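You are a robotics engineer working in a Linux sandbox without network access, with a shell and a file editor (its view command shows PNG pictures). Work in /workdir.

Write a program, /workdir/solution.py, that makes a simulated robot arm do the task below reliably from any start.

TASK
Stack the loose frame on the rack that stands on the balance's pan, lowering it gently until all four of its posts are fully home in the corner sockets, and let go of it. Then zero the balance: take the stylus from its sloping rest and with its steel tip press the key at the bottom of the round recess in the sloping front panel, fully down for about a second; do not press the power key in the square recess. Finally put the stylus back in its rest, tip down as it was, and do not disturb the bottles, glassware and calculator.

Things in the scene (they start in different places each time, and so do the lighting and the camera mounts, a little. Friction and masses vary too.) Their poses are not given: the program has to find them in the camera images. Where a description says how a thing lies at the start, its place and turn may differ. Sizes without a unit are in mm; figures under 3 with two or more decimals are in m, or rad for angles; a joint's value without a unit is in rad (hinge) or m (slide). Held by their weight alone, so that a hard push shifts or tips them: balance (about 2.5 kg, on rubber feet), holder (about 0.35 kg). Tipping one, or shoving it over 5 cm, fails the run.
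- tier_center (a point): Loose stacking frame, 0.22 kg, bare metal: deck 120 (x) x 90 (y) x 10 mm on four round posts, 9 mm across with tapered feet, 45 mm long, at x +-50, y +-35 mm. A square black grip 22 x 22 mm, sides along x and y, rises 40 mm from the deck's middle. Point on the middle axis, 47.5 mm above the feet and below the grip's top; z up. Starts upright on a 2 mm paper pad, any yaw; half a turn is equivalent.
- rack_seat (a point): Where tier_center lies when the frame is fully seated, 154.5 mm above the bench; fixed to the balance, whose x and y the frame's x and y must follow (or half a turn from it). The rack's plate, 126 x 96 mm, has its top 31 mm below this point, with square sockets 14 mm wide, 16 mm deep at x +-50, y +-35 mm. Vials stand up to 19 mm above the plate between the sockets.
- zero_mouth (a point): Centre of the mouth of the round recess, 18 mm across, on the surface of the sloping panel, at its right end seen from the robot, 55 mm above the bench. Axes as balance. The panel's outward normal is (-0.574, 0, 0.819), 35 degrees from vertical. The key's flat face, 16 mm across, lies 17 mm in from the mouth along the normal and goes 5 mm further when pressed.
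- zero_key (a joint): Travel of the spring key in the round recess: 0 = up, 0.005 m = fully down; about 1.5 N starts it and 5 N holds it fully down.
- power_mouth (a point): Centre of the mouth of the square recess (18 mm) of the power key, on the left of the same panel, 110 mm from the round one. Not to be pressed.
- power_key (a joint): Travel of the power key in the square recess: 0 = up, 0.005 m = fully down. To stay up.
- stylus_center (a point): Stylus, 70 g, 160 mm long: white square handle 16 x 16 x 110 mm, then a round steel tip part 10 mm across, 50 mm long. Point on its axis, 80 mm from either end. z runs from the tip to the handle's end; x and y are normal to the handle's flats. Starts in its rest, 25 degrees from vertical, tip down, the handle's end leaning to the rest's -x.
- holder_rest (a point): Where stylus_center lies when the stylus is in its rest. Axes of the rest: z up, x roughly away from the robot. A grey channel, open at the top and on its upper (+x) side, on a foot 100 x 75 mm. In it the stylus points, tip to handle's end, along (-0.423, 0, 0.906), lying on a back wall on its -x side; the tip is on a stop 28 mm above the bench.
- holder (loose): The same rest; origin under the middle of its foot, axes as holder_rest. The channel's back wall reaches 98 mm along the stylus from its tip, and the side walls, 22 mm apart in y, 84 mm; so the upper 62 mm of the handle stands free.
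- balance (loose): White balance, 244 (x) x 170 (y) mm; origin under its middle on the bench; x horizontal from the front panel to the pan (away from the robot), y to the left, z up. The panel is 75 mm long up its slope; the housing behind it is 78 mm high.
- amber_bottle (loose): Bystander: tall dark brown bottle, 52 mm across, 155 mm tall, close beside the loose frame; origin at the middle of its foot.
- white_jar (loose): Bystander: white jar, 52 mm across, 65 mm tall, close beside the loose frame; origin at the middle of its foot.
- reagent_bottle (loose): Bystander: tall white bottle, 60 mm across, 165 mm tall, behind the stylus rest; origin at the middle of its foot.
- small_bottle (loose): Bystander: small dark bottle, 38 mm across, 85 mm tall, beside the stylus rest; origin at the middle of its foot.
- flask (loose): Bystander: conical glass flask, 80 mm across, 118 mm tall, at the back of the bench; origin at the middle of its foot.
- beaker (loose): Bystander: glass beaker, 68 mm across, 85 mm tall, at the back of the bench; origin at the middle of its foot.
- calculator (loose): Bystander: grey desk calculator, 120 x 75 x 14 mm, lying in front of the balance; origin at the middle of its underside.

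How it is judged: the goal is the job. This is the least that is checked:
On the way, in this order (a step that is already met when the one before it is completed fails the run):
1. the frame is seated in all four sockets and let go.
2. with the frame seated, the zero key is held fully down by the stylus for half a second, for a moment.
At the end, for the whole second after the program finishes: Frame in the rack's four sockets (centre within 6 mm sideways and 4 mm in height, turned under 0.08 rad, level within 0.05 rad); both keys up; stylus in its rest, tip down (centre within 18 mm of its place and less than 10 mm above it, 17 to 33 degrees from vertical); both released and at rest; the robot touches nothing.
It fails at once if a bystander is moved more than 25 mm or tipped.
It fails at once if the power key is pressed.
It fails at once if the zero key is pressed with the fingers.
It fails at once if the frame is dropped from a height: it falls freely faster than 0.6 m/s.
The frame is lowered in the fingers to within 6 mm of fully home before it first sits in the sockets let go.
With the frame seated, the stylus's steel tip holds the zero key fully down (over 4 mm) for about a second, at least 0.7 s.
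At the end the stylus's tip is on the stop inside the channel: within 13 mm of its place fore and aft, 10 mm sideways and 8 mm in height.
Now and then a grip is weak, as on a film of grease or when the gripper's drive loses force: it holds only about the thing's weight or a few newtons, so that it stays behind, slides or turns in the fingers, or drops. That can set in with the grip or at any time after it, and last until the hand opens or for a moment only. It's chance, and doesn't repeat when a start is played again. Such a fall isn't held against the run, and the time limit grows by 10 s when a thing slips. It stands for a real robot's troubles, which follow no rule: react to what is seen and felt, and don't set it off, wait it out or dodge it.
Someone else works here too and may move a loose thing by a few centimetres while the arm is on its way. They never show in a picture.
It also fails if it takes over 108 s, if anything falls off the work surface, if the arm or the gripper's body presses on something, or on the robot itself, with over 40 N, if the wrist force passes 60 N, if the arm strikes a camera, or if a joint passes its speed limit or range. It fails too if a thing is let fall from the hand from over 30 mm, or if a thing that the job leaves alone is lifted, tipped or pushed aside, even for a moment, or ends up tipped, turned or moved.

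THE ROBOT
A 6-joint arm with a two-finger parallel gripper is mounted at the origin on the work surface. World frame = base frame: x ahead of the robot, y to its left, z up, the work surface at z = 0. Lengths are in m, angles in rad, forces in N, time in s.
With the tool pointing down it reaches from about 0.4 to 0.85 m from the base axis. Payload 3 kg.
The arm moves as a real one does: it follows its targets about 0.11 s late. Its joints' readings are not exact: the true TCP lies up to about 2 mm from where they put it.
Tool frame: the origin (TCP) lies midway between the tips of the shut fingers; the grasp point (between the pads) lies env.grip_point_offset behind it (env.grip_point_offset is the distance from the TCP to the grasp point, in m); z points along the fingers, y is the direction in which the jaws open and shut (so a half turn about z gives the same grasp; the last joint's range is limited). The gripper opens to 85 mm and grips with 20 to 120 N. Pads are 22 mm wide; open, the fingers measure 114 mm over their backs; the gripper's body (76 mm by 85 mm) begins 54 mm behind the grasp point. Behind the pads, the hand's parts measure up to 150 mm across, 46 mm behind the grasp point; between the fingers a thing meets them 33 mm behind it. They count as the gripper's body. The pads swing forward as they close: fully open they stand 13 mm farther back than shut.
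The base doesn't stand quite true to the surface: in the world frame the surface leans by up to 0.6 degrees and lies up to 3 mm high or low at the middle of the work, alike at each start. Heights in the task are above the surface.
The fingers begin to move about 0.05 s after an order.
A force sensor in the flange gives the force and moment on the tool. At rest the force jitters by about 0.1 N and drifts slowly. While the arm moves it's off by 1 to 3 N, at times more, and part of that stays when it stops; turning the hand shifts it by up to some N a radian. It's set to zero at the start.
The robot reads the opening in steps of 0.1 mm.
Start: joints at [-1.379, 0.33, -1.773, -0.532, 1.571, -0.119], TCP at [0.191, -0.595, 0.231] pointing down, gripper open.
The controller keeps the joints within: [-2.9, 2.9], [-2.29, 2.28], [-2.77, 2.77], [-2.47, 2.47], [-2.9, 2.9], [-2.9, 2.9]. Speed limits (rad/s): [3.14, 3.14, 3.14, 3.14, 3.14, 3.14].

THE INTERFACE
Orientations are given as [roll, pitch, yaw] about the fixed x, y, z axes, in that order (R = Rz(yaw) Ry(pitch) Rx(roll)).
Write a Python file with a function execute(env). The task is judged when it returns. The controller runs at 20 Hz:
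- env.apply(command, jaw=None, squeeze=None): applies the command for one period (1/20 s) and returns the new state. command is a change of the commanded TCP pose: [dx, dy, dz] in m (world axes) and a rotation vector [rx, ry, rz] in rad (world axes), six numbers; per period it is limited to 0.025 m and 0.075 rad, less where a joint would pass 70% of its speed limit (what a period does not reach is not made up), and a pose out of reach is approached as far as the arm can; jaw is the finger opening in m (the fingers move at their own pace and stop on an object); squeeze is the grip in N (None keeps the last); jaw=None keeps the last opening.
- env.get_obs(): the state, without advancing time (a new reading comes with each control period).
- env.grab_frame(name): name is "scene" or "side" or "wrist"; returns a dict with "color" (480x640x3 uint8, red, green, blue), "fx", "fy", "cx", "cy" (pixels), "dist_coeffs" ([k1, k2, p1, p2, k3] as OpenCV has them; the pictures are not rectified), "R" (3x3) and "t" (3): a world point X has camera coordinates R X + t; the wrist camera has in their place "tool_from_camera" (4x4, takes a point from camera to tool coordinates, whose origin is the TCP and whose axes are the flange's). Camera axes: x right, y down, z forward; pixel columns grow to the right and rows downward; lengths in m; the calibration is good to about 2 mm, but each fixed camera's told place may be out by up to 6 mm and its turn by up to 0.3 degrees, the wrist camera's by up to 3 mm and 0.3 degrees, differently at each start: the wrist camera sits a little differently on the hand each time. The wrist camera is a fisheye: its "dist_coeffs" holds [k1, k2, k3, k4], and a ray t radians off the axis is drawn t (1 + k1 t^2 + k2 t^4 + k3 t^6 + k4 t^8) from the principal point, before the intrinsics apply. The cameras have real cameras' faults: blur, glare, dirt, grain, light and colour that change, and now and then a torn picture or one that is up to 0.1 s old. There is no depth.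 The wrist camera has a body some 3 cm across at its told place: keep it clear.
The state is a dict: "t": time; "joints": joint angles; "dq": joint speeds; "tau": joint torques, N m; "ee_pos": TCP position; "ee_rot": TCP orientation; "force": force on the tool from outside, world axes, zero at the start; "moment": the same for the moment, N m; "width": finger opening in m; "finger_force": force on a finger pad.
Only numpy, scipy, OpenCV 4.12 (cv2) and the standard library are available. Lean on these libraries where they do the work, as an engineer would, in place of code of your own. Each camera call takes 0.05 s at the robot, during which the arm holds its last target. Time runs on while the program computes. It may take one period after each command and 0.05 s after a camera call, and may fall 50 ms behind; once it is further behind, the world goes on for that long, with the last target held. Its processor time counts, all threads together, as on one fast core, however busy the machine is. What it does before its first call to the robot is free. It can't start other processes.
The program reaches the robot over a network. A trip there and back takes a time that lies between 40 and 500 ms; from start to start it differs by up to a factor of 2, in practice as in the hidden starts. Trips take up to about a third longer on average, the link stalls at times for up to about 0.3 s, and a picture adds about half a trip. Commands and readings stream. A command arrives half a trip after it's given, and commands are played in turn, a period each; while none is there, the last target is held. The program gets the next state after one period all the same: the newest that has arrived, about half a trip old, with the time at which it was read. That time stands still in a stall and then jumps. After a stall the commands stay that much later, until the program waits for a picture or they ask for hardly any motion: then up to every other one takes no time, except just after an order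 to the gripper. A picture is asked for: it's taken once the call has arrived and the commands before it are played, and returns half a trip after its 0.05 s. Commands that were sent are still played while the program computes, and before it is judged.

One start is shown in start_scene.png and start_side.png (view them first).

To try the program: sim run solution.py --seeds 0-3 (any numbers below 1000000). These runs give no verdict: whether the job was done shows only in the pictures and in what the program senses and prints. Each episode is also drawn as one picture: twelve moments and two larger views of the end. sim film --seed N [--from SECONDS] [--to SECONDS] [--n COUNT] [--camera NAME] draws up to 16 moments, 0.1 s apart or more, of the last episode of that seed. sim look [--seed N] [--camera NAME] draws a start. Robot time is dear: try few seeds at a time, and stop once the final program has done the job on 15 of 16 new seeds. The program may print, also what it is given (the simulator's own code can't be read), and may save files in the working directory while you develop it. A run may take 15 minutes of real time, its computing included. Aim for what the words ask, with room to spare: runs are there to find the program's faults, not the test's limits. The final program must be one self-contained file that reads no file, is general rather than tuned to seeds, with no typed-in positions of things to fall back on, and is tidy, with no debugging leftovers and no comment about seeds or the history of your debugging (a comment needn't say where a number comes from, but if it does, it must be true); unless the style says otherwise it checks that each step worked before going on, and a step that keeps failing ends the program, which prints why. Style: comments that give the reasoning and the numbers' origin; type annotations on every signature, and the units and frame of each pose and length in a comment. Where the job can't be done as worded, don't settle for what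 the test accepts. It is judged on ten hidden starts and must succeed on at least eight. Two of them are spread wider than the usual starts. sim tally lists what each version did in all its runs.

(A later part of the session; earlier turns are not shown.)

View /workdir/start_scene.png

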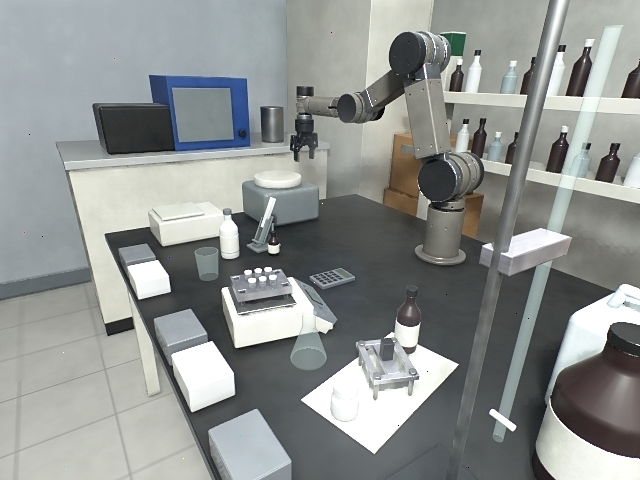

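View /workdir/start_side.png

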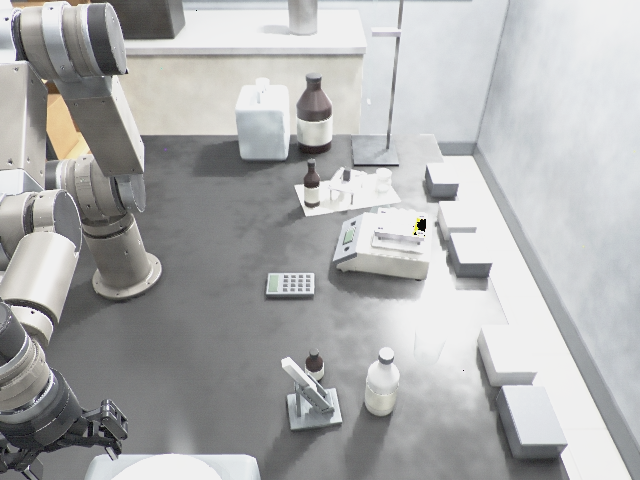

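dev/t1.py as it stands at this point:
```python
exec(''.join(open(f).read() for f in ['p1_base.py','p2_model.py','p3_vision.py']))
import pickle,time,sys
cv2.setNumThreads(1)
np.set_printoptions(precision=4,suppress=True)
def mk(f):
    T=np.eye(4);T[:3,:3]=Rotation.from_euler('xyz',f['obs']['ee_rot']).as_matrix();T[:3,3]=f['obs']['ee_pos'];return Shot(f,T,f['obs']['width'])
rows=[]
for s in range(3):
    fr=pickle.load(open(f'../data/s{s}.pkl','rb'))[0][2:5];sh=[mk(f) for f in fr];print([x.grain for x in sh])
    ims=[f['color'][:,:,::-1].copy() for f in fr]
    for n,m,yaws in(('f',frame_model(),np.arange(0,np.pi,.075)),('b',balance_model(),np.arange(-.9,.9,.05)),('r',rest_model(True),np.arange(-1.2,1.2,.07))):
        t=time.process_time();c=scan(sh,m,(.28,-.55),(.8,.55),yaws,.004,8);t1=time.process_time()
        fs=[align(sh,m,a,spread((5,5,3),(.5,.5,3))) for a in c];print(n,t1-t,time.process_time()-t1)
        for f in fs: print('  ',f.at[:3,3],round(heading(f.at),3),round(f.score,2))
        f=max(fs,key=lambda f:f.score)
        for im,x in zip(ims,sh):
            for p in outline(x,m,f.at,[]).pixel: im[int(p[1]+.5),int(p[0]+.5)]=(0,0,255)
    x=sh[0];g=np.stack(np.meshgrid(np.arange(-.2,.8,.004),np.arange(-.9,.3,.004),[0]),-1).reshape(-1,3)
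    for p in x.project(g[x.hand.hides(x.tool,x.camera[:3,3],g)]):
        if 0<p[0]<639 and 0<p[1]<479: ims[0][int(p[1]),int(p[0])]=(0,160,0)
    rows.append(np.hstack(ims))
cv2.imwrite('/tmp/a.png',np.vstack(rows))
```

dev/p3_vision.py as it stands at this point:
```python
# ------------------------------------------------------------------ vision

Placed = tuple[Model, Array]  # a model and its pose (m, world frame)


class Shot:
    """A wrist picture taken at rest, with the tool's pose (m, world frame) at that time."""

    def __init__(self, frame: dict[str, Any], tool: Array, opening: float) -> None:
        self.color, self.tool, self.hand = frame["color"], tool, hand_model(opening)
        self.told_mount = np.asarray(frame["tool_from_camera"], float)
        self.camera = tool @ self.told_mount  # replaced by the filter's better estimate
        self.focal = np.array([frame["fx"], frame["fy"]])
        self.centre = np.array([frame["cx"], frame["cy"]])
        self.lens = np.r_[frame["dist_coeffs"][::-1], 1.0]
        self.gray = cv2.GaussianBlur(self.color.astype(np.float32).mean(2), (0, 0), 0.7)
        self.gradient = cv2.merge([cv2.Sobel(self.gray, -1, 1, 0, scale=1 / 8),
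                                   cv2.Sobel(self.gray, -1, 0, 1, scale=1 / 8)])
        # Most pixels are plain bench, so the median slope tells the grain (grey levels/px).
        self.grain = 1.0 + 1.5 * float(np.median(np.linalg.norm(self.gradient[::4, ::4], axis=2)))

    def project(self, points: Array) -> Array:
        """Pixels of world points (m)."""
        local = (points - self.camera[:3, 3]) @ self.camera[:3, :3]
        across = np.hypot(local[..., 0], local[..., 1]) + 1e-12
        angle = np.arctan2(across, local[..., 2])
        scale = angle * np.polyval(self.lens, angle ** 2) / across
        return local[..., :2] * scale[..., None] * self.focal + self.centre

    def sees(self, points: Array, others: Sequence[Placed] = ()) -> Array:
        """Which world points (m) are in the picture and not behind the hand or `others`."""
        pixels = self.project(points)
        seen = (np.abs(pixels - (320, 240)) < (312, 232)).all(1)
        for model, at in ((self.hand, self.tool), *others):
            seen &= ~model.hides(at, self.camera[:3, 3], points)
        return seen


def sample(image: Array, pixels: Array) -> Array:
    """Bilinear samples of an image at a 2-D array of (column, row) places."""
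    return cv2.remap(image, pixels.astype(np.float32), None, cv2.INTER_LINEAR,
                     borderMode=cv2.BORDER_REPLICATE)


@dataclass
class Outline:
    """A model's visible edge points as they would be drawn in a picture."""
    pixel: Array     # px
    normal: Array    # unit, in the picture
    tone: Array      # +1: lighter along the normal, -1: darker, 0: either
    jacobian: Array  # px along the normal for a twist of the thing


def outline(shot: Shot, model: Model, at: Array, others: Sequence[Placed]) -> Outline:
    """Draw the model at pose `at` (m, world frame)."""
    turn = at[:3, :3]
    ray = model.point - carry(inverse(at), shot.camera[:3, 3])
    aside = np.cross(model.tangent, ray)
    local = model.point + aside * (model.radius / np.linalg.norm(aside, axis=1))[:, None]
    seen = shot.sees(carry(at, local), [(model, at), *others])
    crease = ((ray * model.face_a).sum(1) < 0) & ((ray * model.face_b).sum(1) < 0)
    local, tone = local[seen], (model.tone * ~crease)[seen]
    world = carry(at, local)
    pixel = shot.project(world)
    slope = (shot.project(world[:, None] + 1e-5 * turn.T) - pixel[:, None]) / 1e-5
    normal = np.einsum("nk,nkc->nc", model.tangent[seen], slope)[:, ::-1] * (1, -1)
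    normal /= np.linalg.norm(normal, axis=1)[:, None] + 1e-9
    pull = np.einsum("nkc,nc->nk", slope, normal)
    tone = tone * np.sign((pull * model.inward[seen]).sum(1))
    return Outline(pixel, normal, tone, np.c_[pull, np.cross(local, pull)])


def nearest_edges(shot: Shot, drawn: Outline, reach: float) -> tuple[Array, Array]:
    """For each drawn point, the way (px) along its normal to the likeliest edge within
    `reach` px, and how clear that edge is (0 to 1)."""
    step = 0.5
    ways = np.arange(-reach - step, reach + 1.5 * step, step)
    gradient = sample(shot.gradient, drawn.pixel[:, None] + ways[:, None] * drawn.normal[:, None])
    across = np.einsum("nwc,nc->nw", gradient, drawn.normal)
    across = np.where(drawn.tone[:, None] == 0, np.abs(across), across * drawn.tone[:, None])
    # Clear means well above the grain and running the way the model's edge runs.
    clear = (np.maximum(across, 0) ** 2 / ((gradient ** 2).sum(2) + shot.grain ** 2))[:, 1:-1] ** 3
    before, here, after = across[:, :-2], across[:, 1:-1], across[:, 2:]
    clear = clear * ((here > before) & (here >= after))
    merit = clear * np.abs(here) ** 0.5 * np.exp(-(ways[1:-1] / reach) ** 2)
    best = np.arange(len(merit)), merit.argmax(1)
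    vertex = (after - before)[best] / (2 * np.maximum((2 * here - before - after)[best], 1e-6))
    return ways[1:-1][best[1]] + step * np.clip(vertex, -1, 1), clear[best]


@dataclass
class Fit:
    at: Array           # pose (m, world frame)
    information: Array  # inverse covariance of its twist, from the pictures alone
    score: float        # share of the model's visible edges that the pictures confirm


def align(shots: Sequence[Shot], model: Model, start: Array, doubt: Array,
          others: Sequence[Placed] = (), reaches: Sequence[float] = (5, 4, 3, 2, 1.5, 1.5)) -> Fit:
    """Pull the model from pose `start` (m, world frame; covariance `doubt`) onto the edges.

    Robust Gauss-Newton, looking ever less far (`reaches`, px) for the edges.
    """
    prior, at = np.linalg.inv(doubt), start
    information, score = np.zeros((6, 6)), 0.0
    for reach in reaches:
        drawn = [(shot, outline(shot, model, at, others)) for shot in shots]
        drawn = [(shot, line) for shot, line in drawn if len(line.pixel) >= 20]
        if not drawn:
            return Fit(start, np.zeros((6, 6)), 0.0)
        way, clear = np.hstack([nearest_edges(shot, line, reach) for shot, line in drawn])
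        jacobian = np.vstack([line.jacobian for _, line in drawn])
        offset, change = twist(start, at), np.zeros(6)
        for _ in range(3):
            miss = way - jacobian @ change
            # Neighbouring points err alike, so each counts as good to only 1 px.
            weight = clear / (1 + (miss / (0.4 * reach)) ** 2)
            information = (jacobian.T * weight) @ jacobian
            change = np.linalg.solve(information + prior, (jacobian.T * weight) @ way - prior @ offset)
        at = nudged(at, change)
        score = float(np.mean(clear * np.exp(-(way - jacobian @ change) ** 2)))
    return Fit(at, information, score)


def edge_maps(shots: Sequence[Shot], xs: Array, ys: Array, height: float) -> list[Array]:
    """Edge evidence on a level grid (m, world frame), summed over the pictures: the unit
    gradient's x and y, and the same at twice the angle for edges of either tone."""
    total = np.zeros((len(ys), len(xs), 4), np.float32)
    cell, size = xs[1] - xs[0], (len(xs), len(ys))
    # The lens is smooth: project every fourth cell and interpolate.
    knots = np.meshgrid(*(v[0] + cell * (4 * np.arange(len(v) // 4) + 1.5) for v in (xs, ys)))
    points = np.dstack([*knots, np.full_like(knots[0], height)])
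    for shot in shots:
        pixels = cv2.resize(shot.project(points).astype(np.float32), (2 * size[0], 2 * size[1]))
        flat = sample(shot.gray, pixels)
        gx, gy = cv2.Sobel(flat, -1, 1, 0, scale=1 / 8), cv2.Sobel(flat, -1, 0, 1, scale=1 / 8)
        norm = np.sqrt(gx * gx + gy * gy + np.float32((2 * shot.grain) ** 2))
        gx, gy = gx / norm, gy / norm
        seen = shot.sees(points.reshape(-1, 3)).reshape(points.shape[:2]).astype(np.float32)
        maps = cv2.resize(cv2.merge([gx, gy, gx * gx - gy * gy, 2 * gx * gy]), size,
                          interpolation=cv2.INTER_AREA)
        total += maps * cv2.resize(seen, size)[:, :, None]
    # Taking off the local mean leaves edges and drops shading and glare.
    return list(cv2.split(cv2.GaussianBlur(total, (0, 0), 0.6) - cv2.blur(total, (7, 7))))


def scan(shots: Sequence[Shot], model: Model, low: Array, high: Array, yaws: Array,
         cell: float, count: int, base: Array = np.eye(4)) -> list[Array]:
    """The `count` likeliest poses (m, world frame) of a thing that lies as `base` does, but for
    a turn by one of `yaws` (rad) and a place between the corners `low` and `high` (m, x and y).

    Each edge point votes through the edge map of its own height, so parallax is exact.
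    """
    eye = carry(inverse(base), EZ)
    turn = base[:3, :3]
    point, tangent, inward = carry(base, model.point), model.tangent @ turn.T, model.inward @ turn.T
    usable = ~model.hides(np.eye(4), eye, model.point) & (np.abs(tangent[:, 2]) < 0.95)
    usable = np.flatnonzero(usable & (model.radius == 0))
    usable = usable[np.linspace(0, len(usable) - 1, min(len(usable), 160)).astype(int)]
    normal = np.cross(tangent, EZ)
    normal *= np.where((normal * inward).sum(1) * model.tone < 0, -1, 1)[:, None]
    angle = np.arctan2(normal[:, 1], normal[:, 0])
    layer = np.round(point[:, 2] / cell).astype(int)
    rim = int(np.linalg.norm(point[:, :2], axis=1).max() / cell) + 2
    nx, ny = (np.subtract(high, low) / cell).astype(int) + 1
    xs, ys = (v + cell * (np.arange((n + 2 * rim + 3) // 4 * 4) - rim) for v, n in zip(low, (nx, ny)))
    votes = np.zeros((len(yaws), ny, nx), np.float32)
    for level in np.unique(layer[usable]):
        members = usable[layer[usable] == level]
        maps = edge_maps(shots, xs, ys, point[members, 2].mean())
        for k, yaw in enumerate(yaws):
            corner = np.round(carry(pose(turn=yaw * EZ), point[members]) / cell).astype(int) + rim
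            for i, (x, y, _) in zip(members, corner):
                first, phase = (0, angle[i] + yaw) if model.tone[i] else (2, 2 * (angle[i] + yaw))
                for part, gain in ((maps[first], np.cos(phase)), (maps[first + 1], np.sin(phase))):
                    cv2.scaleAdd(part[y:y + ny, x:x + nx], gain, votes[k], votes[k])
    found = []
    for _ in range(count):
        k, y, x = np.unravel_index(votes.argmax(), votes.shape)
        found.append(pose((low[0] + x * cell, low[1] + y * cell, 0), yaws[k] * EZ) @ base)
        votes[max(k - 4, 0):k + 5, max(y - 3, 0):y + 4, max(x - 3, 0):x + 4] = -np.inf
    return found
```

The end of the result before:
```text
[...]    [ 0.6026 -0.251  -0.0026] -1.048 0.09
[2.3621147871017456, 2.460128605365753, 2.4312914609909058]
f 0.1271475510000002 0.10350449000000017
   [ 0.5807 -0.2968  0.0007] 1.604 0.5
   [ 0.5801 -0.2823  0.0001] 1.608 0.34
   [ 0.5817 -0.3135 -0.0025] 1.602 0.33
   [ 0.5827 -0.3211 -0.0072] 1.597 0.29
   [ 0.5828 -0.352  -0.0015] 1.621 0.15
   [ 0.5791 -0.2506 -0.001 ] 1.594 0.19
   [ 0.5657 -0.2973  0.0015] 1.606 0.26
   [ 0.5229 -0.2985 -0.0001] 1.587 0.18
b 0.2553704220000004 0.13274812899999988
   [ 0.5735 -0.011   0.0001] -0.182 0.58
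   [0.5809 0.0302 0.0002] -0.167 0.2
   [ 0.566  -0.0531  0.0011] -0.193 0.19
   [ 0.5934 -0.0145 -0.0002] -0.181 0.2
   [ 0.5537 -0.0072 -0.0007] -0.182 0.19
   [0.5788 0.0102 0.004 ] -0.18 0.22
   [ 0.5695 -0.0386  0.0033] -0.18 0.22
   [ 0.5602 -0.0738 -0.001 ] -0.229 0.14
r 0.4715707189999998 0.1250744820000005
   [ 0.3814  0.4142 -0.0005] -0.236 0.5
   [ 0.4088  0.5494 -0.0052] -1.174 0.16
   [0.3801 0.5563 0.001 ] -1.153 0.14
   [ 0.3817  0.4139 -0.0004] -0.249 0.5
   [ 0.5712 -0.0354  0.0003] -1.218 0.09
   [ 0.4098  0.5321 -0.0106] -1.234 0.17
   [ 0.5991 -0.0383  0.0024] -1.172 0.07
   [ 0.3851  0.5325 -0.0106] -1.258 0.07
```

```bash
cd /workdir/dev; python3 - <<'E'
s=open('p3_vision.py').read()
s=s.replace("""    usable = ~model.hides(np.eye(4), eye, model.point) & (np.abs(tangent[:, 2]) < 0.95)
    usable = np.flatnonzero(usable & (model.radius == 0))
""","""    # A sloping edge's direction on the grid depends on the viewpoint; only its tone can vote.
    steady = np.abs(tangent[:, 2]) < np.where(model.tone == 0, 0.3, 0.95)
    usable = np.flatnonzero(steady & (model.radius == 0) & ~model.hides(np.eye(4), eye, model.point))
""")
s=s.replace('''def align(shots: Sequence[Shot], model: Model, start: Array, doubt: Array,
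          others: Sequence[Placed] = (), reaches: Sequence[float] = (5, 4, 3, 2, 1.5, 1.5)) -> Fit:
    """Pull the model from pose `start` (m, world frame; covariance `doubt`) onto the edges.
''','''def align(shots: Sequence[Shot], model: Model, start: Array, expected: Array, doubt: Array,
          others: Sequence[Placed] = (), reaches: Sequence[float] = (5, 4, 3, 2, 1.5, 1.5)) -> Fit:
    """Pull the model from pose `start` onto the edges, given that it is thought to be at
    `expected` with covariance `doubt` (poses: m, world frame).
''').replace("twist(start, at), np.zeros(6)","twist(expected, at), np.zeros(6)")
open('p3_vision.py','w').write(s)
E
sed -i 's/align(sh,m,a,/align(sh,m,a,a,/' t1.py; OPENBLAS_NUM_THREADS=1 python3 t1.py | grep -A4 '^r'
cat > p4_arm.py <<'E'
# ------------------------------------------------------------------ the arm

PERIOD = 0.05  # s
JOINT_RANGE = np.array([2.9, 2.28, 2.77, 2.47, 2.9, 2.9])  # rad, either way
# Link lengths (m), fitted to the joint and TCP readings of this arm.
SHOULDER_HEIGHT, SIDE_OFFSET, UPPER_ARM, FOREARM, WRIST_LINK, HAND_LENGTH = (
    0.2755, 0.0742, 0.3619, 0.3148, 0.232, 0.2269)


def hand_pose(place: Sequence[float], yaw: float, lean: float = 0.0) -> Array:
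    """Tool pose (m, world frame) pointing down with its camera side towards `yaw` (rad);
    a positive `lean` (rad) swings the fingers towards that side."""
    return pose(place, yaw * EZ) @ pose(turn=-lean * EY) @ pose(turn=np.pi * EX)


def joints_for(tool: Array) -> Array:
    """Joint angles (rad) for a tool pose (m, world frame), elbow up as at the start."""
    wrist = tool[:3, 3] - HAND_LENGTH * tool[:3, 2]
    out = np.sqrt(max(wrist[0] ** 2 + wrist[1] ** 2 - SIDE_OFFSET ** 2, 0.0))
    base = np.arctan2(wrist[1], wrist[0]) - np.arctan2(SIDE_OFFSET, out)
    x, y, z = (pose(turn=-base * EZ) @ tool)[:3, :3].T
    pitch = np.arctan2(-z[2], z[0])
    link = np.array([np.sin(pitch), 0, np.cos(pitch)])
    a, _, b = (out, 0, wrist[2] - SHOULDER_HEIGHT) - WRIST_LINK * link
    bend = np.arccos(np.clip((a * a + b * b - UPPER_ARM ** 2 - FOREARM ** 2)
                             / (2 * UPPER_ARM * FOREARM), -1, 1))
    shoulder = np.arctan2(a, b) - np.arctan2(FOREARM * np.sin(bend), UPPER_ARM + FOREARM * np.cos(bend))
    return np.array([base, shoulder, -bend, pitch - shoulder - bend,
                     np.arccos(-z[1]), np.arctan2(-y @ link, x @ link)])


def joint_room(tool: Array) -> float:
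    """How far (rad) the tightest joint is from its limit, or the elbow from nearly straight."""
    joints = joints_for(tool)
    return float(min((JOINT_RANGE - np.abs(joints)).min(), -joints[2] - 0.2))


def shifted(a: Array, shift: Array) -> Array:
    """Pose a moved by `shift` (m, parent frame)."""
    return pose(shift) @ a


class Arm:
    """Motion, gripper and pictures; keeps the commanded tool pose (m, world frame)."""

    def __init__(self, env: Any) -> None:
        self.env = env
        self.state = env.get_obs()
        self.target = self.tool()

    def tool(self) -> Array:
        """The tool pose (m, world frame) of the newest reading."""
        return pose(self.state["ee_pos"], Rotation.from_euler("xyz", self.state["ee_rot"]).as_rotvec())

    def step(self, goal: Array, jaw: float | None = None, squeeze: float | None = None) -> None:
        """One period towards a near tool pose (m, world frame); `jaw` in m, `squeeze` in N."""
        turn = Rotation.from_matrix(goal[:3, :3] @ self.target[:3, :3].T).as_rotvec()
        self.state = self.env.apply(np.r_[goal[:3, 3] - self.target[:3, 3], turn], jaw, squeeze)
        self.target = goal

    def wait(self, seconds: float) -> None:
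        for _ in range(round(seconds / PERIOD)):
            self.step(self.target)

    def move(self, goal: Array, speed: float = 0.4, jaw: float | None = None,
             watch: Callable[[], None] | None = None) -> None:
        """Straight to a tool pose (m, world frame) at no more than `speed` (m/s), starting and
        stopping softly. `watch` is called every period and may raise."""
        start = self.target
        first, last = joints_for(start), joints_for(goal)
        # The spin about the tool's axis is taken the way the last joint can go.
        spin = last[5] - first[5]
        swing = twist(start, goal @ pose(turn=-spin * EZ))[3:]
        way = goal[:3, 3] - start[:3, 3]

        def between(share: float) -> Array:
            return shifted(start @ pose(turn=share * swing) @ pose(turn=share * spin * EZ), share * way)

        path = [between(share) for share in np.linspace(0, 1, 9)]
        if min(joint_room(at) for at in path[1:]) < 0.01:
            raise Failure(f"the way to {np.round(goal[:3, 3], 3)} is out of the arm's reach")
        joint_way = 8 * np.abs(np.diff([joints_for(at) for at in path], axis=0)).max()
        turn_way = 8 * max(np.linalg.norm(twist(a, b)[3:]) for a, b in zip(path, path[1:]))
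        length = np.linalg.norm(way)
        # Under the controller's 1.5 and 2.2 rad/s, as what it cuts off is never made up.
        cruise = max(length / speed, turn_way / 1.35, joint_way / 1.8, 1e-3)
        ramp = min(0.5, max(0.15, np.sqrt(cruise * 0.5)))
        rate = np.convolve(np.ones(int(np.ceil(cruise / PERIOD))), np.hanning(round(ramp / PERIOD) + 2)[1:-1])
        for share in np.cumsum(rate) / rate.sum():
            self.step(between(share), jaw)
            jaw = None
            if watch:
                watch()

    def settle(self) -> None:
        """Wait until the readings show the arm standing at its target."""
        for _ in range(40):
            self.step(self.target)
            miss = twist(self.tool(), self.target)
            if np.abs(self.state["dq"]).max() < 0.015 and np.linalg.norm(miss[:3]) < 3 * MM:
                return
        self.target = self.tool()  # the controller fell short, or something is in the way

    def force(self, seconds: float = 0.25) -> Array:
        """Mean force reading (N, world axes) while holding still."""
        readings = []
        for _ in range(round(seconds / PERIOD)):
            self.step(self.target)
            readings.append(self.state["force"])
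        return np.mean(readings, axis=0)

    def shoot(self) -> Shot:
        self.settle()
        frame = self.env.grab_frame("wrist")
        self.state = self.env.get_obs()
        return Shot(frame, self.tool(), self.state["width"])

    def set_jaw(self, opening: float, squeeze: float | None = None) -> float:
        """Order an opening (m), wait until the fingers have stopped, return their opening (m)."""
        before = self.state["width"]
        self.step(self.target, opening, squeeze)
        still, last = 0, self.state
        for count in range(50):
            self.step(self.target)
            if self.state["t"] > last["t"]:  # an unchanged time is a stalled link
                begun = abs(self.state["width"] - before) > 1 * MM or count > 20
                still = still + 1 if begun and abs(self.state["width"] - last["width"]) < 0.25 * MM else 0
            last = self.state
            if still >= 3:
                break
        return float(self.state["width"])

    def feel(self, direction: Array, distance: float, speed: float, zero: Array, limit: float) -> bool:
        """Creep along a unit `direction` (world axes) for `distance` (m) at `speed` (m/s).
        True if stopped by a force of `limit` (N) over the reading `zero` (N, world axes).

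        The target never leads the newest reading by more than 0.4 s of travel and the arm's
        give, so a slow or stalled link cannot drive the tool far into a contact.
        """
        start, gone, idle = self.target, 0.0, 0
        origin = self.state["ee_pos"]
        while idle < 30:
            force = self.state["force"] - zero
            if -force @ direction > limit or np.linalg.norm(force) > 2 * limit + 4:
                return True
            lead = gone - (self.state["ee_pos"] - origin) @ direction
            if gone >= distance and lead < 0.4 * MM:
                break
            go = gone < distance and lead < 0.4 * speed + 1 * MM
            gone, idle = (min(gone + speed * PERIOD, distance), 0) if go else (gone, idle + 1)
            self.step(shifted(start, gone * direction))
        return False


E
cat > p5_scene.py <<'E'
# ------------------------------------------------------------------ what is where

FOUND = 0.25  # fit score of a thing that is really there; clutter stays under about 0.2
LOOSE = spread((6, 6, 3), (0.5, 0.5, 3))  # an upright thing, known only from a scan


@dataclass
class Thing:
    name: str
    model: Model
    slot: slice                  # its rows in the filter
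    at: Array | None = None      # pose (m): in the tool frame while held, else the world frame
    held: bool = False


class Scene:
    """Kalman filter over the things' poses and the wrist camera's mount.

    Every picture corrects both, so the mount's error (up to 3 mm) is learnt as the hand turns,
    and what is left of it cancels between a held thing and the thing it is to fit.
    """

    def __init__(self) -> None:
        self.frame = Thing("frame", frame_model(), slice(6, 12))
        self.balance = Thing("balance", balance_model(), slice(12, 18))
        self.rest = Thing("stylus rest", rest_model(False), slice(18, 24))
        self.stylus = Thing("stylus", stylus_model(), slice(24, 30))
        self.things = (self.frame, self.balance, self.rest, self.stylus)
        self.mount_error = np.eye(4)  # the camera's pose in its told frame
        self.cov = np.zeros((30, 30))
        self.cov[:6, :6] = spread((2, 2, 2), (0.2, 0.2, 0.2))

    def aim(self, shot: Shot) -> Shot:
        """Give the picture the best known camera pose."""
        shot.camera = shot.tool @ shot.told_mount @ self.mount_error
        return shot

    def put(self, thing: Thing, at: Array, doubt: Array, held: bool = False) -> None:
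        """Forget where the thing was and start from pose `at` (m) with covariance `doubt`."""
        thing.at, thing.held = at, held
        self.cov[thing.slot] = 0
        self.cov[:, thing.slot] = 0
        self.cov[thing.slot, thing.slot] = doubt

    def world(self, thing: Thing, shot: Shot) -> Array:
        """The thing's pose (m, world frame) when the picture was taken."""
        return shot.tool @ thing.at if thing.held else thing.at

    def others(self, thing: Thing, shot: Shot) -> list[Placed]:
        return [(other.model, self.world(other, shot)) for other in self.things
                if other is not thing and other.at is not None]

    def correct(self, thing: Thing, shot: Shot, start: Array | None = None) -> float:
        """Fit the thing in one picture, from pose `start` (m, world frame) if given, and
        update the filter. Returns the fit's score."""
        expected = self.world(thing, self.aim(shot))
        lever = adjoint(inverse(expected) @ shot.camera)
        sensitivity = np.zeros((6, 30))
        sensitivity[:, :6], sensitivity[:, thing.slot] = -lever, np.eye(6)
        noise = spread((0.3, 0.3, 0.5), (0.2, 0.2, 0.1))  # what light and blur do to a fit
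        if not thing.held:
            noise = noise + lever @ spread((0.4,) * 3, (0.05,) * 3) @ lever.T  # the arm's readings
        doubt = sensitivity @ self.cov @ sensitivity.T + noise
        fit = align([shot], thing.model, expected if start is None else start, expected, doubt,
                    self.others(thing, shot), (3, 2, 1.5, 1.5))
        if fit.score > 0.8 * FOUND:
            gain = self.cov @ sensitivity.T @ np.linalg.inv(doubt)
            left = np.linalg.inv(np.linalg.inv(doubt) + fit.information)
            change = gain @ twist(expected, fit.at)
            self.cov -= gain @ (doubt - left) @ gain.T
            self.mount_error = nudged(self.mount_error, change[:6])
            for each in self.things:
                if each.at is not None:
                    each.at = nudged(each.at, change[each.slot])
        print('   corr',thing.name,round(fit.score,2),np.round(twist(expected,fit.at)*[1e3,1e3,1e3,57,57,57],1),'mount',np.round(twist(np.eye(4),self.mount_error)*1e3,1)) #DBG
        return fit.score

    def best_fit(self, shots: Sequence[Shot], model: Model, starts: Sequence[Array], doubt: Array,
                 others: Sequence[Placed] = ()) -> Fit:
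        """The best of the fits from several start poses (m, world frame)."""
        return max((align(shots, model, at, at, doubt, others) for at in starts), key=lambda fit: fit.score)

    def track(self, thing: Thing, shot: Shot) -> bool:
        """Find an upright thing again, even if someone has moved it by up to 7 cm."""
        self.aim(shot)
        others, place = self.others(thing, shot), thing.at[:2, 3]
        level = shifted(thing.at, -np.r_[place, 0])
        starts = scan([shot], thing.model, place - 0.07, place + 0.07,
                      np.arange(-0.48, 0.5, 0.04), 2.5 * MM, 5, level)
        stayed = align([shot], thing.model, thing.at, thing.at, LOOSE, others)
        fit = self.best_fit([shot], thing.model, starts, LOOSE, others)
        print('   track',thing.name,round(stayed.score,2),round(fit.score,2),np.round(twist(thing.at,fit.at)*[1e3,1e3,1e3,57,57,57],1)) #DBG
        if fit.score < 1.15 * stayed.score:
            fit = stayed
        if fit.score < FOUND:
            return False
        change = twist(thing.at, fit.at)
        if np.linalg.norm(change[:2]) > 4 * MM or abs(change[5]) > 2 * DEG:
            self.put(thing, fit.at, LOOSE)
        else:  # the arm's error differs from place to place, so the newest look counts most
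            self.cov[thing.slot, thing.slot] += spread((0.8, 0.8, 0.4), (0.05, 0.05, 0.3))
        self.correct(thing, shot, fit.at)
        return True


E
cat > p6_job.py <<'E'
# ------------------------------------------------------------------ the job
def execute(env):
    np.set_printoptions(precision=4,suppress=True,linewidth=150)
    cv2.setNumThreads(1)
    sc=Scene(); full=rest_model(True); arm=Arm(env); off=env.grip_point_offset
    def T(s): print(round(arm.state['t'],1),s)
    shots=[]
    for y,yaw in ((-.28,-.5),(0,0),(.28,.5)):
        arm.move(hand_pose((.44,y,.30),yaw)); shots.append(arm.shoot())
    for th,m,yaws in((sc.balance,sc.balance.model,np.arange(-.9,.9,.05)),(sc.frame,sc.frame.model,np.arange(0,np.pi,.075)),(sc.rest,full,np.arange(-1.2,1.2,.07))):
        f=sc.best_fit(shots,m,scan(shots,m,(.28,-.55),(.8,.55),yaws,.004,8),LOOSE)
        sc.put(th,f.at,LOOSE);T((th.name,f.at[:3,3],heading(f.at),f.score))
    sc.put(sc.stylus,sc.rest.at@STYLUS_AT_REST,spread((3,3,3),(2,2,3)))
    for s in shots: sc.correct(sc.balance,s)
    F=sc.frame;B=sc.balance
    def grasp(k): return hand_pose(carry(F.at,(.081-off)*EZ),heading(F.at)+k*np.pi/2)
    k=min(range(4),key=lambda k:abs(joints_for(grasp(k))[5]))
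    arm.move(shifted(grasp(k),.17*EZ),jaw=.05);sc.track(F,arm.shoot())
    arm.move(shifted(grasp(k),.05*EZ));sc.track(F,arm.shoot());T('pre')
    arm.move(grasp(k),.1);arm.settle();f0=arm.force();print(arm.set_jaw(0,60),arm.state['finger_force'],arm.force()-f0);T('gripped')
    h=inverse(arm.tool())@F.at;print(h)
    nom=pose((h[0,3],0,h[2,3]))@inverse(hand_pose((0,0,0),k*np.pi/2))
    d=spread((1.5,.2,1.5),(.1,1.5,.1));A=adjoint(inverse(nom)@pose((0,0,-off)))
    sc.put(F,nom,A@d@A.T,True)
    arm.move(shifted(arm.target,.015*EZ),.1);sc.correct(F,arm.shoot());print(arm.force()-f0)
    arm.move(shifted(arm.target,.155*EZ),.25)
    j=min((0,1),key=lambda j:abs(joints_for(B.at@SEAT@pose(turn=j*np.pi*EZ)@inverse(F.at))[5]))
    def seat(up): return B.at@SEAT@pose(up*EZ,j*np.pi*EZ)@inverse(F.at)
    arm.move(seat(.062),.25);s=arm.shoot();sc.correct(F,s);sc.track(B,s);T('hover')
    arm.move(seat(.022),.1);s=arm.shoot();sc.correct(F,s);sc.track(B,s)
    arm.move(seat(.020),.1);arm.settle();z=arm.force();T('feel')
    r=arm.feel(-EZ,.016,.012,z,5);print(r,arm.state['force']-z)
    r=arm.feel(-EZ,.010,.004,z,3);print(r,arm.force(.5)-z,(inverse(B.at@SEAT)@arm.tool()@F.at)[:3,3]);T('felt')
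    sc.put(F,arm.tool()@F.at,spread((2,2,2),(1,1,1)))
    arm.set_jaw(.05);arm.move(shifted(arm.target,.06*EZ),.15);s=arm.shoot();sc.correct(F,s);sc.correct(B,s);print(twist(B.at@SEAT@pose(turn=j*np.pi*EZ),F.at));T('seated')
    S=sc.stylus;al=45*DEG
    def sg(): return hand_pose(carry(S.at,.13*EZ),heading(S.at),25*DEG-al)@pose(off*EZ)
    arm.move(shifted(sg(),.11*EZ));s=arm.shoot();sc.track(sc.rest,s);sc.put(S,sc.rest.at@STYLUS_AT_REST,spread((2,3,2),(1,2,3)));sc.correct(S,s)
    arm.move(shifted(sg(),.055*EZ));s=arm.shoot();sc.track(sc.rest,s);sc.correct(S,s);print(twist(sc.rest.at@STYLUS_AT_REST,S.at))
    arm.move(sg(),.1);arm.settle();print(arm.set_jaw(0,60),arm.state['finger_force'],joint_room(arm.target));T('gripped')
    h=inverse(arm.tool())@S.at;print(h)
    nom=pose((h[0,3],0,h[2,3]))@inverse(hand_pose((0,0,0),0,-np.arctan2(-h[0,2],-h[2,2])));print(nom)
    A=adjoint(inverse(nom)@pose((0,0,-off)));sc.put(S,nom,A@d@A.T,True)
    arm.move(shifted(arm.target,.015*EZ),.1);sc.correct(S,arm.shoot())
    arm.move(shifted(arm.target,.14*EZ),.25);sc.correct(S,arm.shoot())
    def key(up): return B.at@ZERO_MOUTH@pose(up*EZ)@inverse(S.at)
    g=key(.04);arm.move(shifted(g,.09*EZ),.25);arm.move(g,.2);s=arm.shoot();sc.correct(S,s);sc.track(B,s)
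    arm.move(key(.006),.1);s=arm.shoot();sc.correct(S,s);sc.track(B,s)
    arm.move(key(.005),.1);arm.settle();z=arm.force();n=(B.at@PANEL)[:3,2];T('feel');print(joint_room(key(-.022)))
    r=arm.feel(-n,.019,.015,z,4);print(r,arm.state['force']-z)
    r=arm.feel(-n,.014,.005,z,7);print(r,arm.force(.8)-z,(inverse(B.at@ZERO_MOUTH)@arm.tool()@S.at)[:3,3]);T('pressed')
    arm.move(key(.04),.1);sc.correct(S,arm.shoot());arm.move(shifted(arm.target,.09*EZ),.25)
    def home(up): return shifted(sc.rest.at@STYLUS_AT_REST@inverse(S.at),up*EZ)
    arm.move(home(.15),.25);arm.move(home(.095),.2);s=arm.shoot();sc.correct(S,s);sc.track(sc.rest,s)
    arm.move(home(.095),.2);arm.move(home(.05),.1);s=arm.shoot();sc.correct(S,s);sc.track(sc.rest,s)
    arm.move(home(.008),.06);arm.settle();z=arm.force()
    r=arm.feel(-EZ,.012,.005,z,2.5);print(r,arm.force()-z,twist(sc.rest.at@STYLUS_AT_REST,arm.tool()@S.at));T('home')
    sc.put(S,arm.tool()@S.at,spread((2,3,2),(1,2,3)))
    arm.set_jaw(.05);arm.move(shifted(arm.target,.06*EZ),.15);s=arm.shoot();sc.correct(S,s);sc.correct(sc.rest,s);print(twist(sc.rest.at@STYLUS_AT_REST,S.at));T('done')
E
cat > rec.py <<'E'

_execute=execute
def execute(env):
    import pickle,os,traceback
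    np.set_printoptions(precision=4,suppress=True,linewidth=150)
    class W:
        grip_point_offset=env.grip_point_offset
        fr=[];log=[]
        def get_obs(s): return env.get_obs()
        def apply(s,c,jaw=None,squeeze=None):
            o=env.apply(c,jaw=jaw,squeeze=squeeze);s.log.append(dict(o,cmd=np.array(c),jaw=jaw));return o
        def grab_frame(s,n):
            f=env.grab_frame(n);s.fr.append(dict(f,name=n,obs=env.get_obs()));return f
    w=W()
    try: _execute(w)
    except Exception: print(traceback.format_exc())
    k=len(os.listdir('/workdir/data'));fn=f'/workdir/data/r{k}_{os.getpid()}.pkl'
    pickle.dump((w.fr,w.log),open(fn,'wb'));print('saved',fn)
E
cat > build.sh <<'E'
cd /workdir/dev
cat p[0-9]_*.py rec.py > run.py
cat p[0-9]_*.py | grep -v '#DBG' > ../solution.py
E
sh build.sh; cd ..; sim run dev/run.py --seeds 2
```

```text
r 0.37318136700000004 0.11479646600000004
   [0.4393 0.2467 0.0028] -0.363 0.48
   [0.4402 0.2378 0.0042] -0.497 0.33
   [ 0.5262 -0.3388 -0.0035] -1.344 0.09
   [ 0.7324 -0.2492 -0.0028] 0.363 0.11
--
r 0.36614332900000024 0.11890532399999998
   [0.4238 0.2039 0.0014] 0.017 0.57
   [0.5755 0.1782 0.0039] -1.182 0.14
   [0.3939 0.5332 0.0019] -1.177 0.16
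   [ 0.5769  0.1727 -0.0121] -1.211 0.16
--
r 0.38202738400000014 0.11858309399999989
   [ 0.3813  0.4142 -0.0006] -0.238 0.5
   [ 0.4088  0.5494 -0.0052] -1.174 0.16
   [ 0.3815  0.4136 -0.0004] -0.253 0.49
   [ 0.6431 -0.0573  0.0011] 1.129 0.1
seed 2: ran (62.92 s, 2.54 s of it while the program computed)
  peaks (forces smoothed over 0.04 s; joint_speed as a share of its limit): {'wrist_N': 53.89, 'joint_speed': 0.56}; upsets: ['balance was moved 19 mm at 22.9 s']
  printed:
    6.2 ('balance', array([ 0.5735, -0.0111,  0.0007]), -0.1828087611893503, 0.5596854315452595)
    6.2 ('frame', array([ 0.5802, -0.2964,  0.001 ]), 1.6032950868456775, 0.45433218895491817)
    6.2 ('stylus rest', array([ 0.3818,  0.4137, -0.0009]), -0.23883822534331106, 0.5026181375264495)
       corr balance 0.49 [-1.   3.7 -3.2  0.4 -0.2 -0. ] mount [ 0.3  0.1 -1.  -0.1  0.3  0.2]
       corr balance 0.81 [ 0.6 -3.3  1.1 -0.3  0.2  0.1] mount [-0.3 -1.5 -1.2  1.6 -1.  -0.1]
       corr balance 0.63 [ 1.4 -1.   1.6 -0.2 -0.1  0.1] mount [-0.2 -1.9 -1.2  3.6 -3.3 -0.3]
       track frame 0.49 0.49 [ 0.  -5.   0.3  0.2 -0.   0.5]
       corr frame 0.5 [ 0.   0.1  0.1  0.1 -0.  -0. ] mount [-0.2 -1.9 -1.2  3.8 -3.2 -0.3]
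       track frame 0.5 0.5 [ 1.1  1.3 -4.  -0.4 -0.5 -0.5]
       corr frame 0.49 [ 0.9  0.9 -3.2 -0.3 -0.4 -0.4] mount [-0.2 -2.  -1.8  3.  -3.2 -0.2]
    12.2 pre
    0.021113999999999997 60.54877996444702 [-0.5261 -1.0372  7.3693]
    14.8 gripped
    [[ 0.0005 -1.      0.002  -0.0004]
     [-1.     -0.0005  0.006  -0.0002]
     [-0.006  -0.002  -1.      0.063 ]
     [ 0.      0.      0.      1.    ]]
       corr frame 0.5 [ 0.8 -0.5 -0.8 -0.   0.1  0. ] mount [ 0.7 -1.7 -2.1  3.  -3.6  0.6]
    [-0.3586 -0.1642 -1.8001]
       corr frame 0.56 [-0.4 -0.2  1.   0.4  0.  -0. ] mount [ 0.5 -1.5 -1.7  3.2 -3.7  0.3]
       track balance 0.68 0.68 [-0.1  2.2  0.3 -0.2  0.2  0.5]
       corr balance 0.68 [-0.2  2.   0.2 -0.2  0.2  0.4] mount [ 0.4 -1.1 -1.5  2.9 -3.9 -0.2]
    19.8 hover
       corr frame 0.5 [-0.2 -0.1 -0.2  0.2  0.  -0. ] mount [ 0.3 -1.1 -1.5  2.9 -3.9 -0.3]
       track balance 0.62 0.61 [ 0.  -0.3  0.6  0.2  0.2 -0.3]
       corr balance 0.6 [ 0.1  0.2  0.4 -0.5  0.2  0.2] mount [ 0.2 -0.8 -1.5  3.6 -3.2 -0. ]
    22.1 feel
    True [-1.4597  0.4686  6.3126]
    True [-6.3868  1.0319 22.5007] [0.0029 0.0001 0.0139]
    23.5 felt
       corr frame 0.17 [ 1.3  0.3 -1.4 -0.2 -1.1 -0.6] mount [ 0.2 -0.8 -1.5  3.6 -3.2 -0. ]
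       corr balance 0.13 [ 0.1 -0.2 -0.   0.1 -0.  -0. ] mount [ 0.2 -0.8 -1.5  3.6 -3.2 -0. ]
    [-0.0029 -0.0001  0.0139 -0.0021  0.0091  0.0008]
    25.7 seated
       track stylus rest 0.71 0.71 [ 2.5  2.   0.8  0.2 -0.2 -0.6]
       corr stylus rest 0.71 [ 2.5  2.   0.8  0.2 -0.3 -0.6] mount [ 0.2 -0.9 -1.4  3.3 -3.2  0. ]
       corr stylus 0.79 [-1.2  0.  -0.3 -0.2 -0.2 -2.5] mount [ 0.2 -0.9 -1.6  3.4 -3.1 -0. ]
       track stylus rest 0.69 0.69 [-0.1  0.1  0.8 -0.  -0.1 -0.1]
       corr stylus rest 0.69 [-0.1  0.1  0.5 -0.  -0.1 -0.1] mount [ 0.2 -0.9 -1.6  3.3 -3.2 -0. ]
       corr stylus 0.63 [-0.3  0.3  0.  -0.1 -0.8 -0.2] mount [ 0.2 -0.9 -1.7  3.1 -3.2 -0.1]
    [-0.0013  0.0001 -0.001  -0.0044 -0.015  -0.0468]
    0.015318 59.33878540992737 0.7266910667279163
    32.5 gripped
    [[ 0.6949 -0.0088 -0.719   0.0928]
     [ 0.0071 -0.9998  0.0192 -0.003 ]
     [-0.719  -0.0185 -0.6947  0.0726]
     [ 0.      0.      0.      1.    ]]
    [[ 0.6948  0.     -0.7192  0.0928]
     [ 0.     -1.      0.      0.    ]
     [-0.7192 -0.     -0.6948  0.0726]
     [ 0.      0.      0.      1.    ]]
       corr stylus 0.6 [ 1.9  1.1  1.9 -0.1 -0.9  0.1] mount [ 0.6 -1.2 -1.4  2.9 -3.7  0.5]
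       corr stylus 0.55 [ 0.7  0.4  0.5 -0.2 -0.2  0.1] mount [ 0.8 -1.3 -1.3  2.8 -4.1  0.5]
       corr stylus 0.64 [ 0.9  0.1  0.5 -0.1 -0.3  0.1] mount [ 0.9 -1.4 -1.2  2.7 -4.4  0.5]
       track balance 0.11 0.65 [17.4 -8.   0.5  0.2 -0.4 -0.5]
       corr balance 0.65 [ 0.3  0.1  0.9  0.1 -0.3  0. ] mount [ 0.9 -1.5 -1.2  2.5 -4.4  0.5]
       corr stylus 0.64 [ 0.2  0.   0.3 -0.1 -0.   0.1] mount [ 0.9 -1.5 -1.1  2.5 -4.6  0.4]
       track balance 0.6 0.6 [ 0.3 -0.2  0.5  0.1  0.1 -0.1]
       corr balance 0.6 [ 0.3 -0.1  0.4  0.1  0.1 -0.1] mount [ 0.9 -1.5 -1.1  2.6 -4.6  0.4]
    42.1 feel
    0.3237035608187093
    False [ 0.2127 -0.0212  0.387 ]
    True [-23.8737   2.9527  34.376 ] [ 0.0019 -0.0002 -0.0254]
    46.9 pressed
       corr stylus 0.63 [ 0.5  0.1  0.3 -0.1 -0.2  0. ] mount [ 1.  -1.6 -1.1  2.5 -4.9  0.4]
       corr stylus 0.55 [-0.1 -0.1  0.1 -0.2  0.1  0.1] mount [ 1.  -1.6 -1.   2.5 -5.1  0.3]
       track stylus rest 0.69 0.69 [-2.3 -1.4  0.1  0.  -0.  -0.5]
       corr stylus rest 0.68 [-2.1 -1.3  0.3 -0.  -0.  -0.3] mount [ 1.  -1.5 -1.1  2.7 -5.1  0.3]
       corr stylus 0.42 [ 0.1  0.2  0.1 -0.1 -0.1  0. ] mount [ 1.1 -1.6 -1.1  2.6 -5.3  0.3]
       track stylus rest 0.69 0.69 [-0.2 -0.5  1.   0.   0.  -0.5]
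       corr stylus rest 0.69 [-0.3 -0.4  0.6 -0.  -0.  -0.3] mount [ 1.1 -1.6 -1.1  2.6 -5.3  0.3]
    True [-2.9353  0.168   9.4177] [ 0.0013  0.0005  0.0011  0.0013 -0.0023 -0.0016]
    59.1 home
       corr stylus 0.68 [-0.5  1.  -2.4  0.1 -1.7 -3.2] mount [ 1.1 -1.4 -1.3  2.6 -5.3  0.4]
       corr stylus rest 0.71 [ 1.5  0.9  0.   0.1 -0.1  0.2] mount [ 1.1 -1.4 -1.3  2.6 -5.3  0.4]
    [ 0.0002  0.0011 -0.0009  0.0014 -0.031  -0.0606]
    61.4 done
    saved /workdir/data/r4_6054.pkl
seed 2 drawn, picture: /workdir/pics/film_6_2.png
1 run
```

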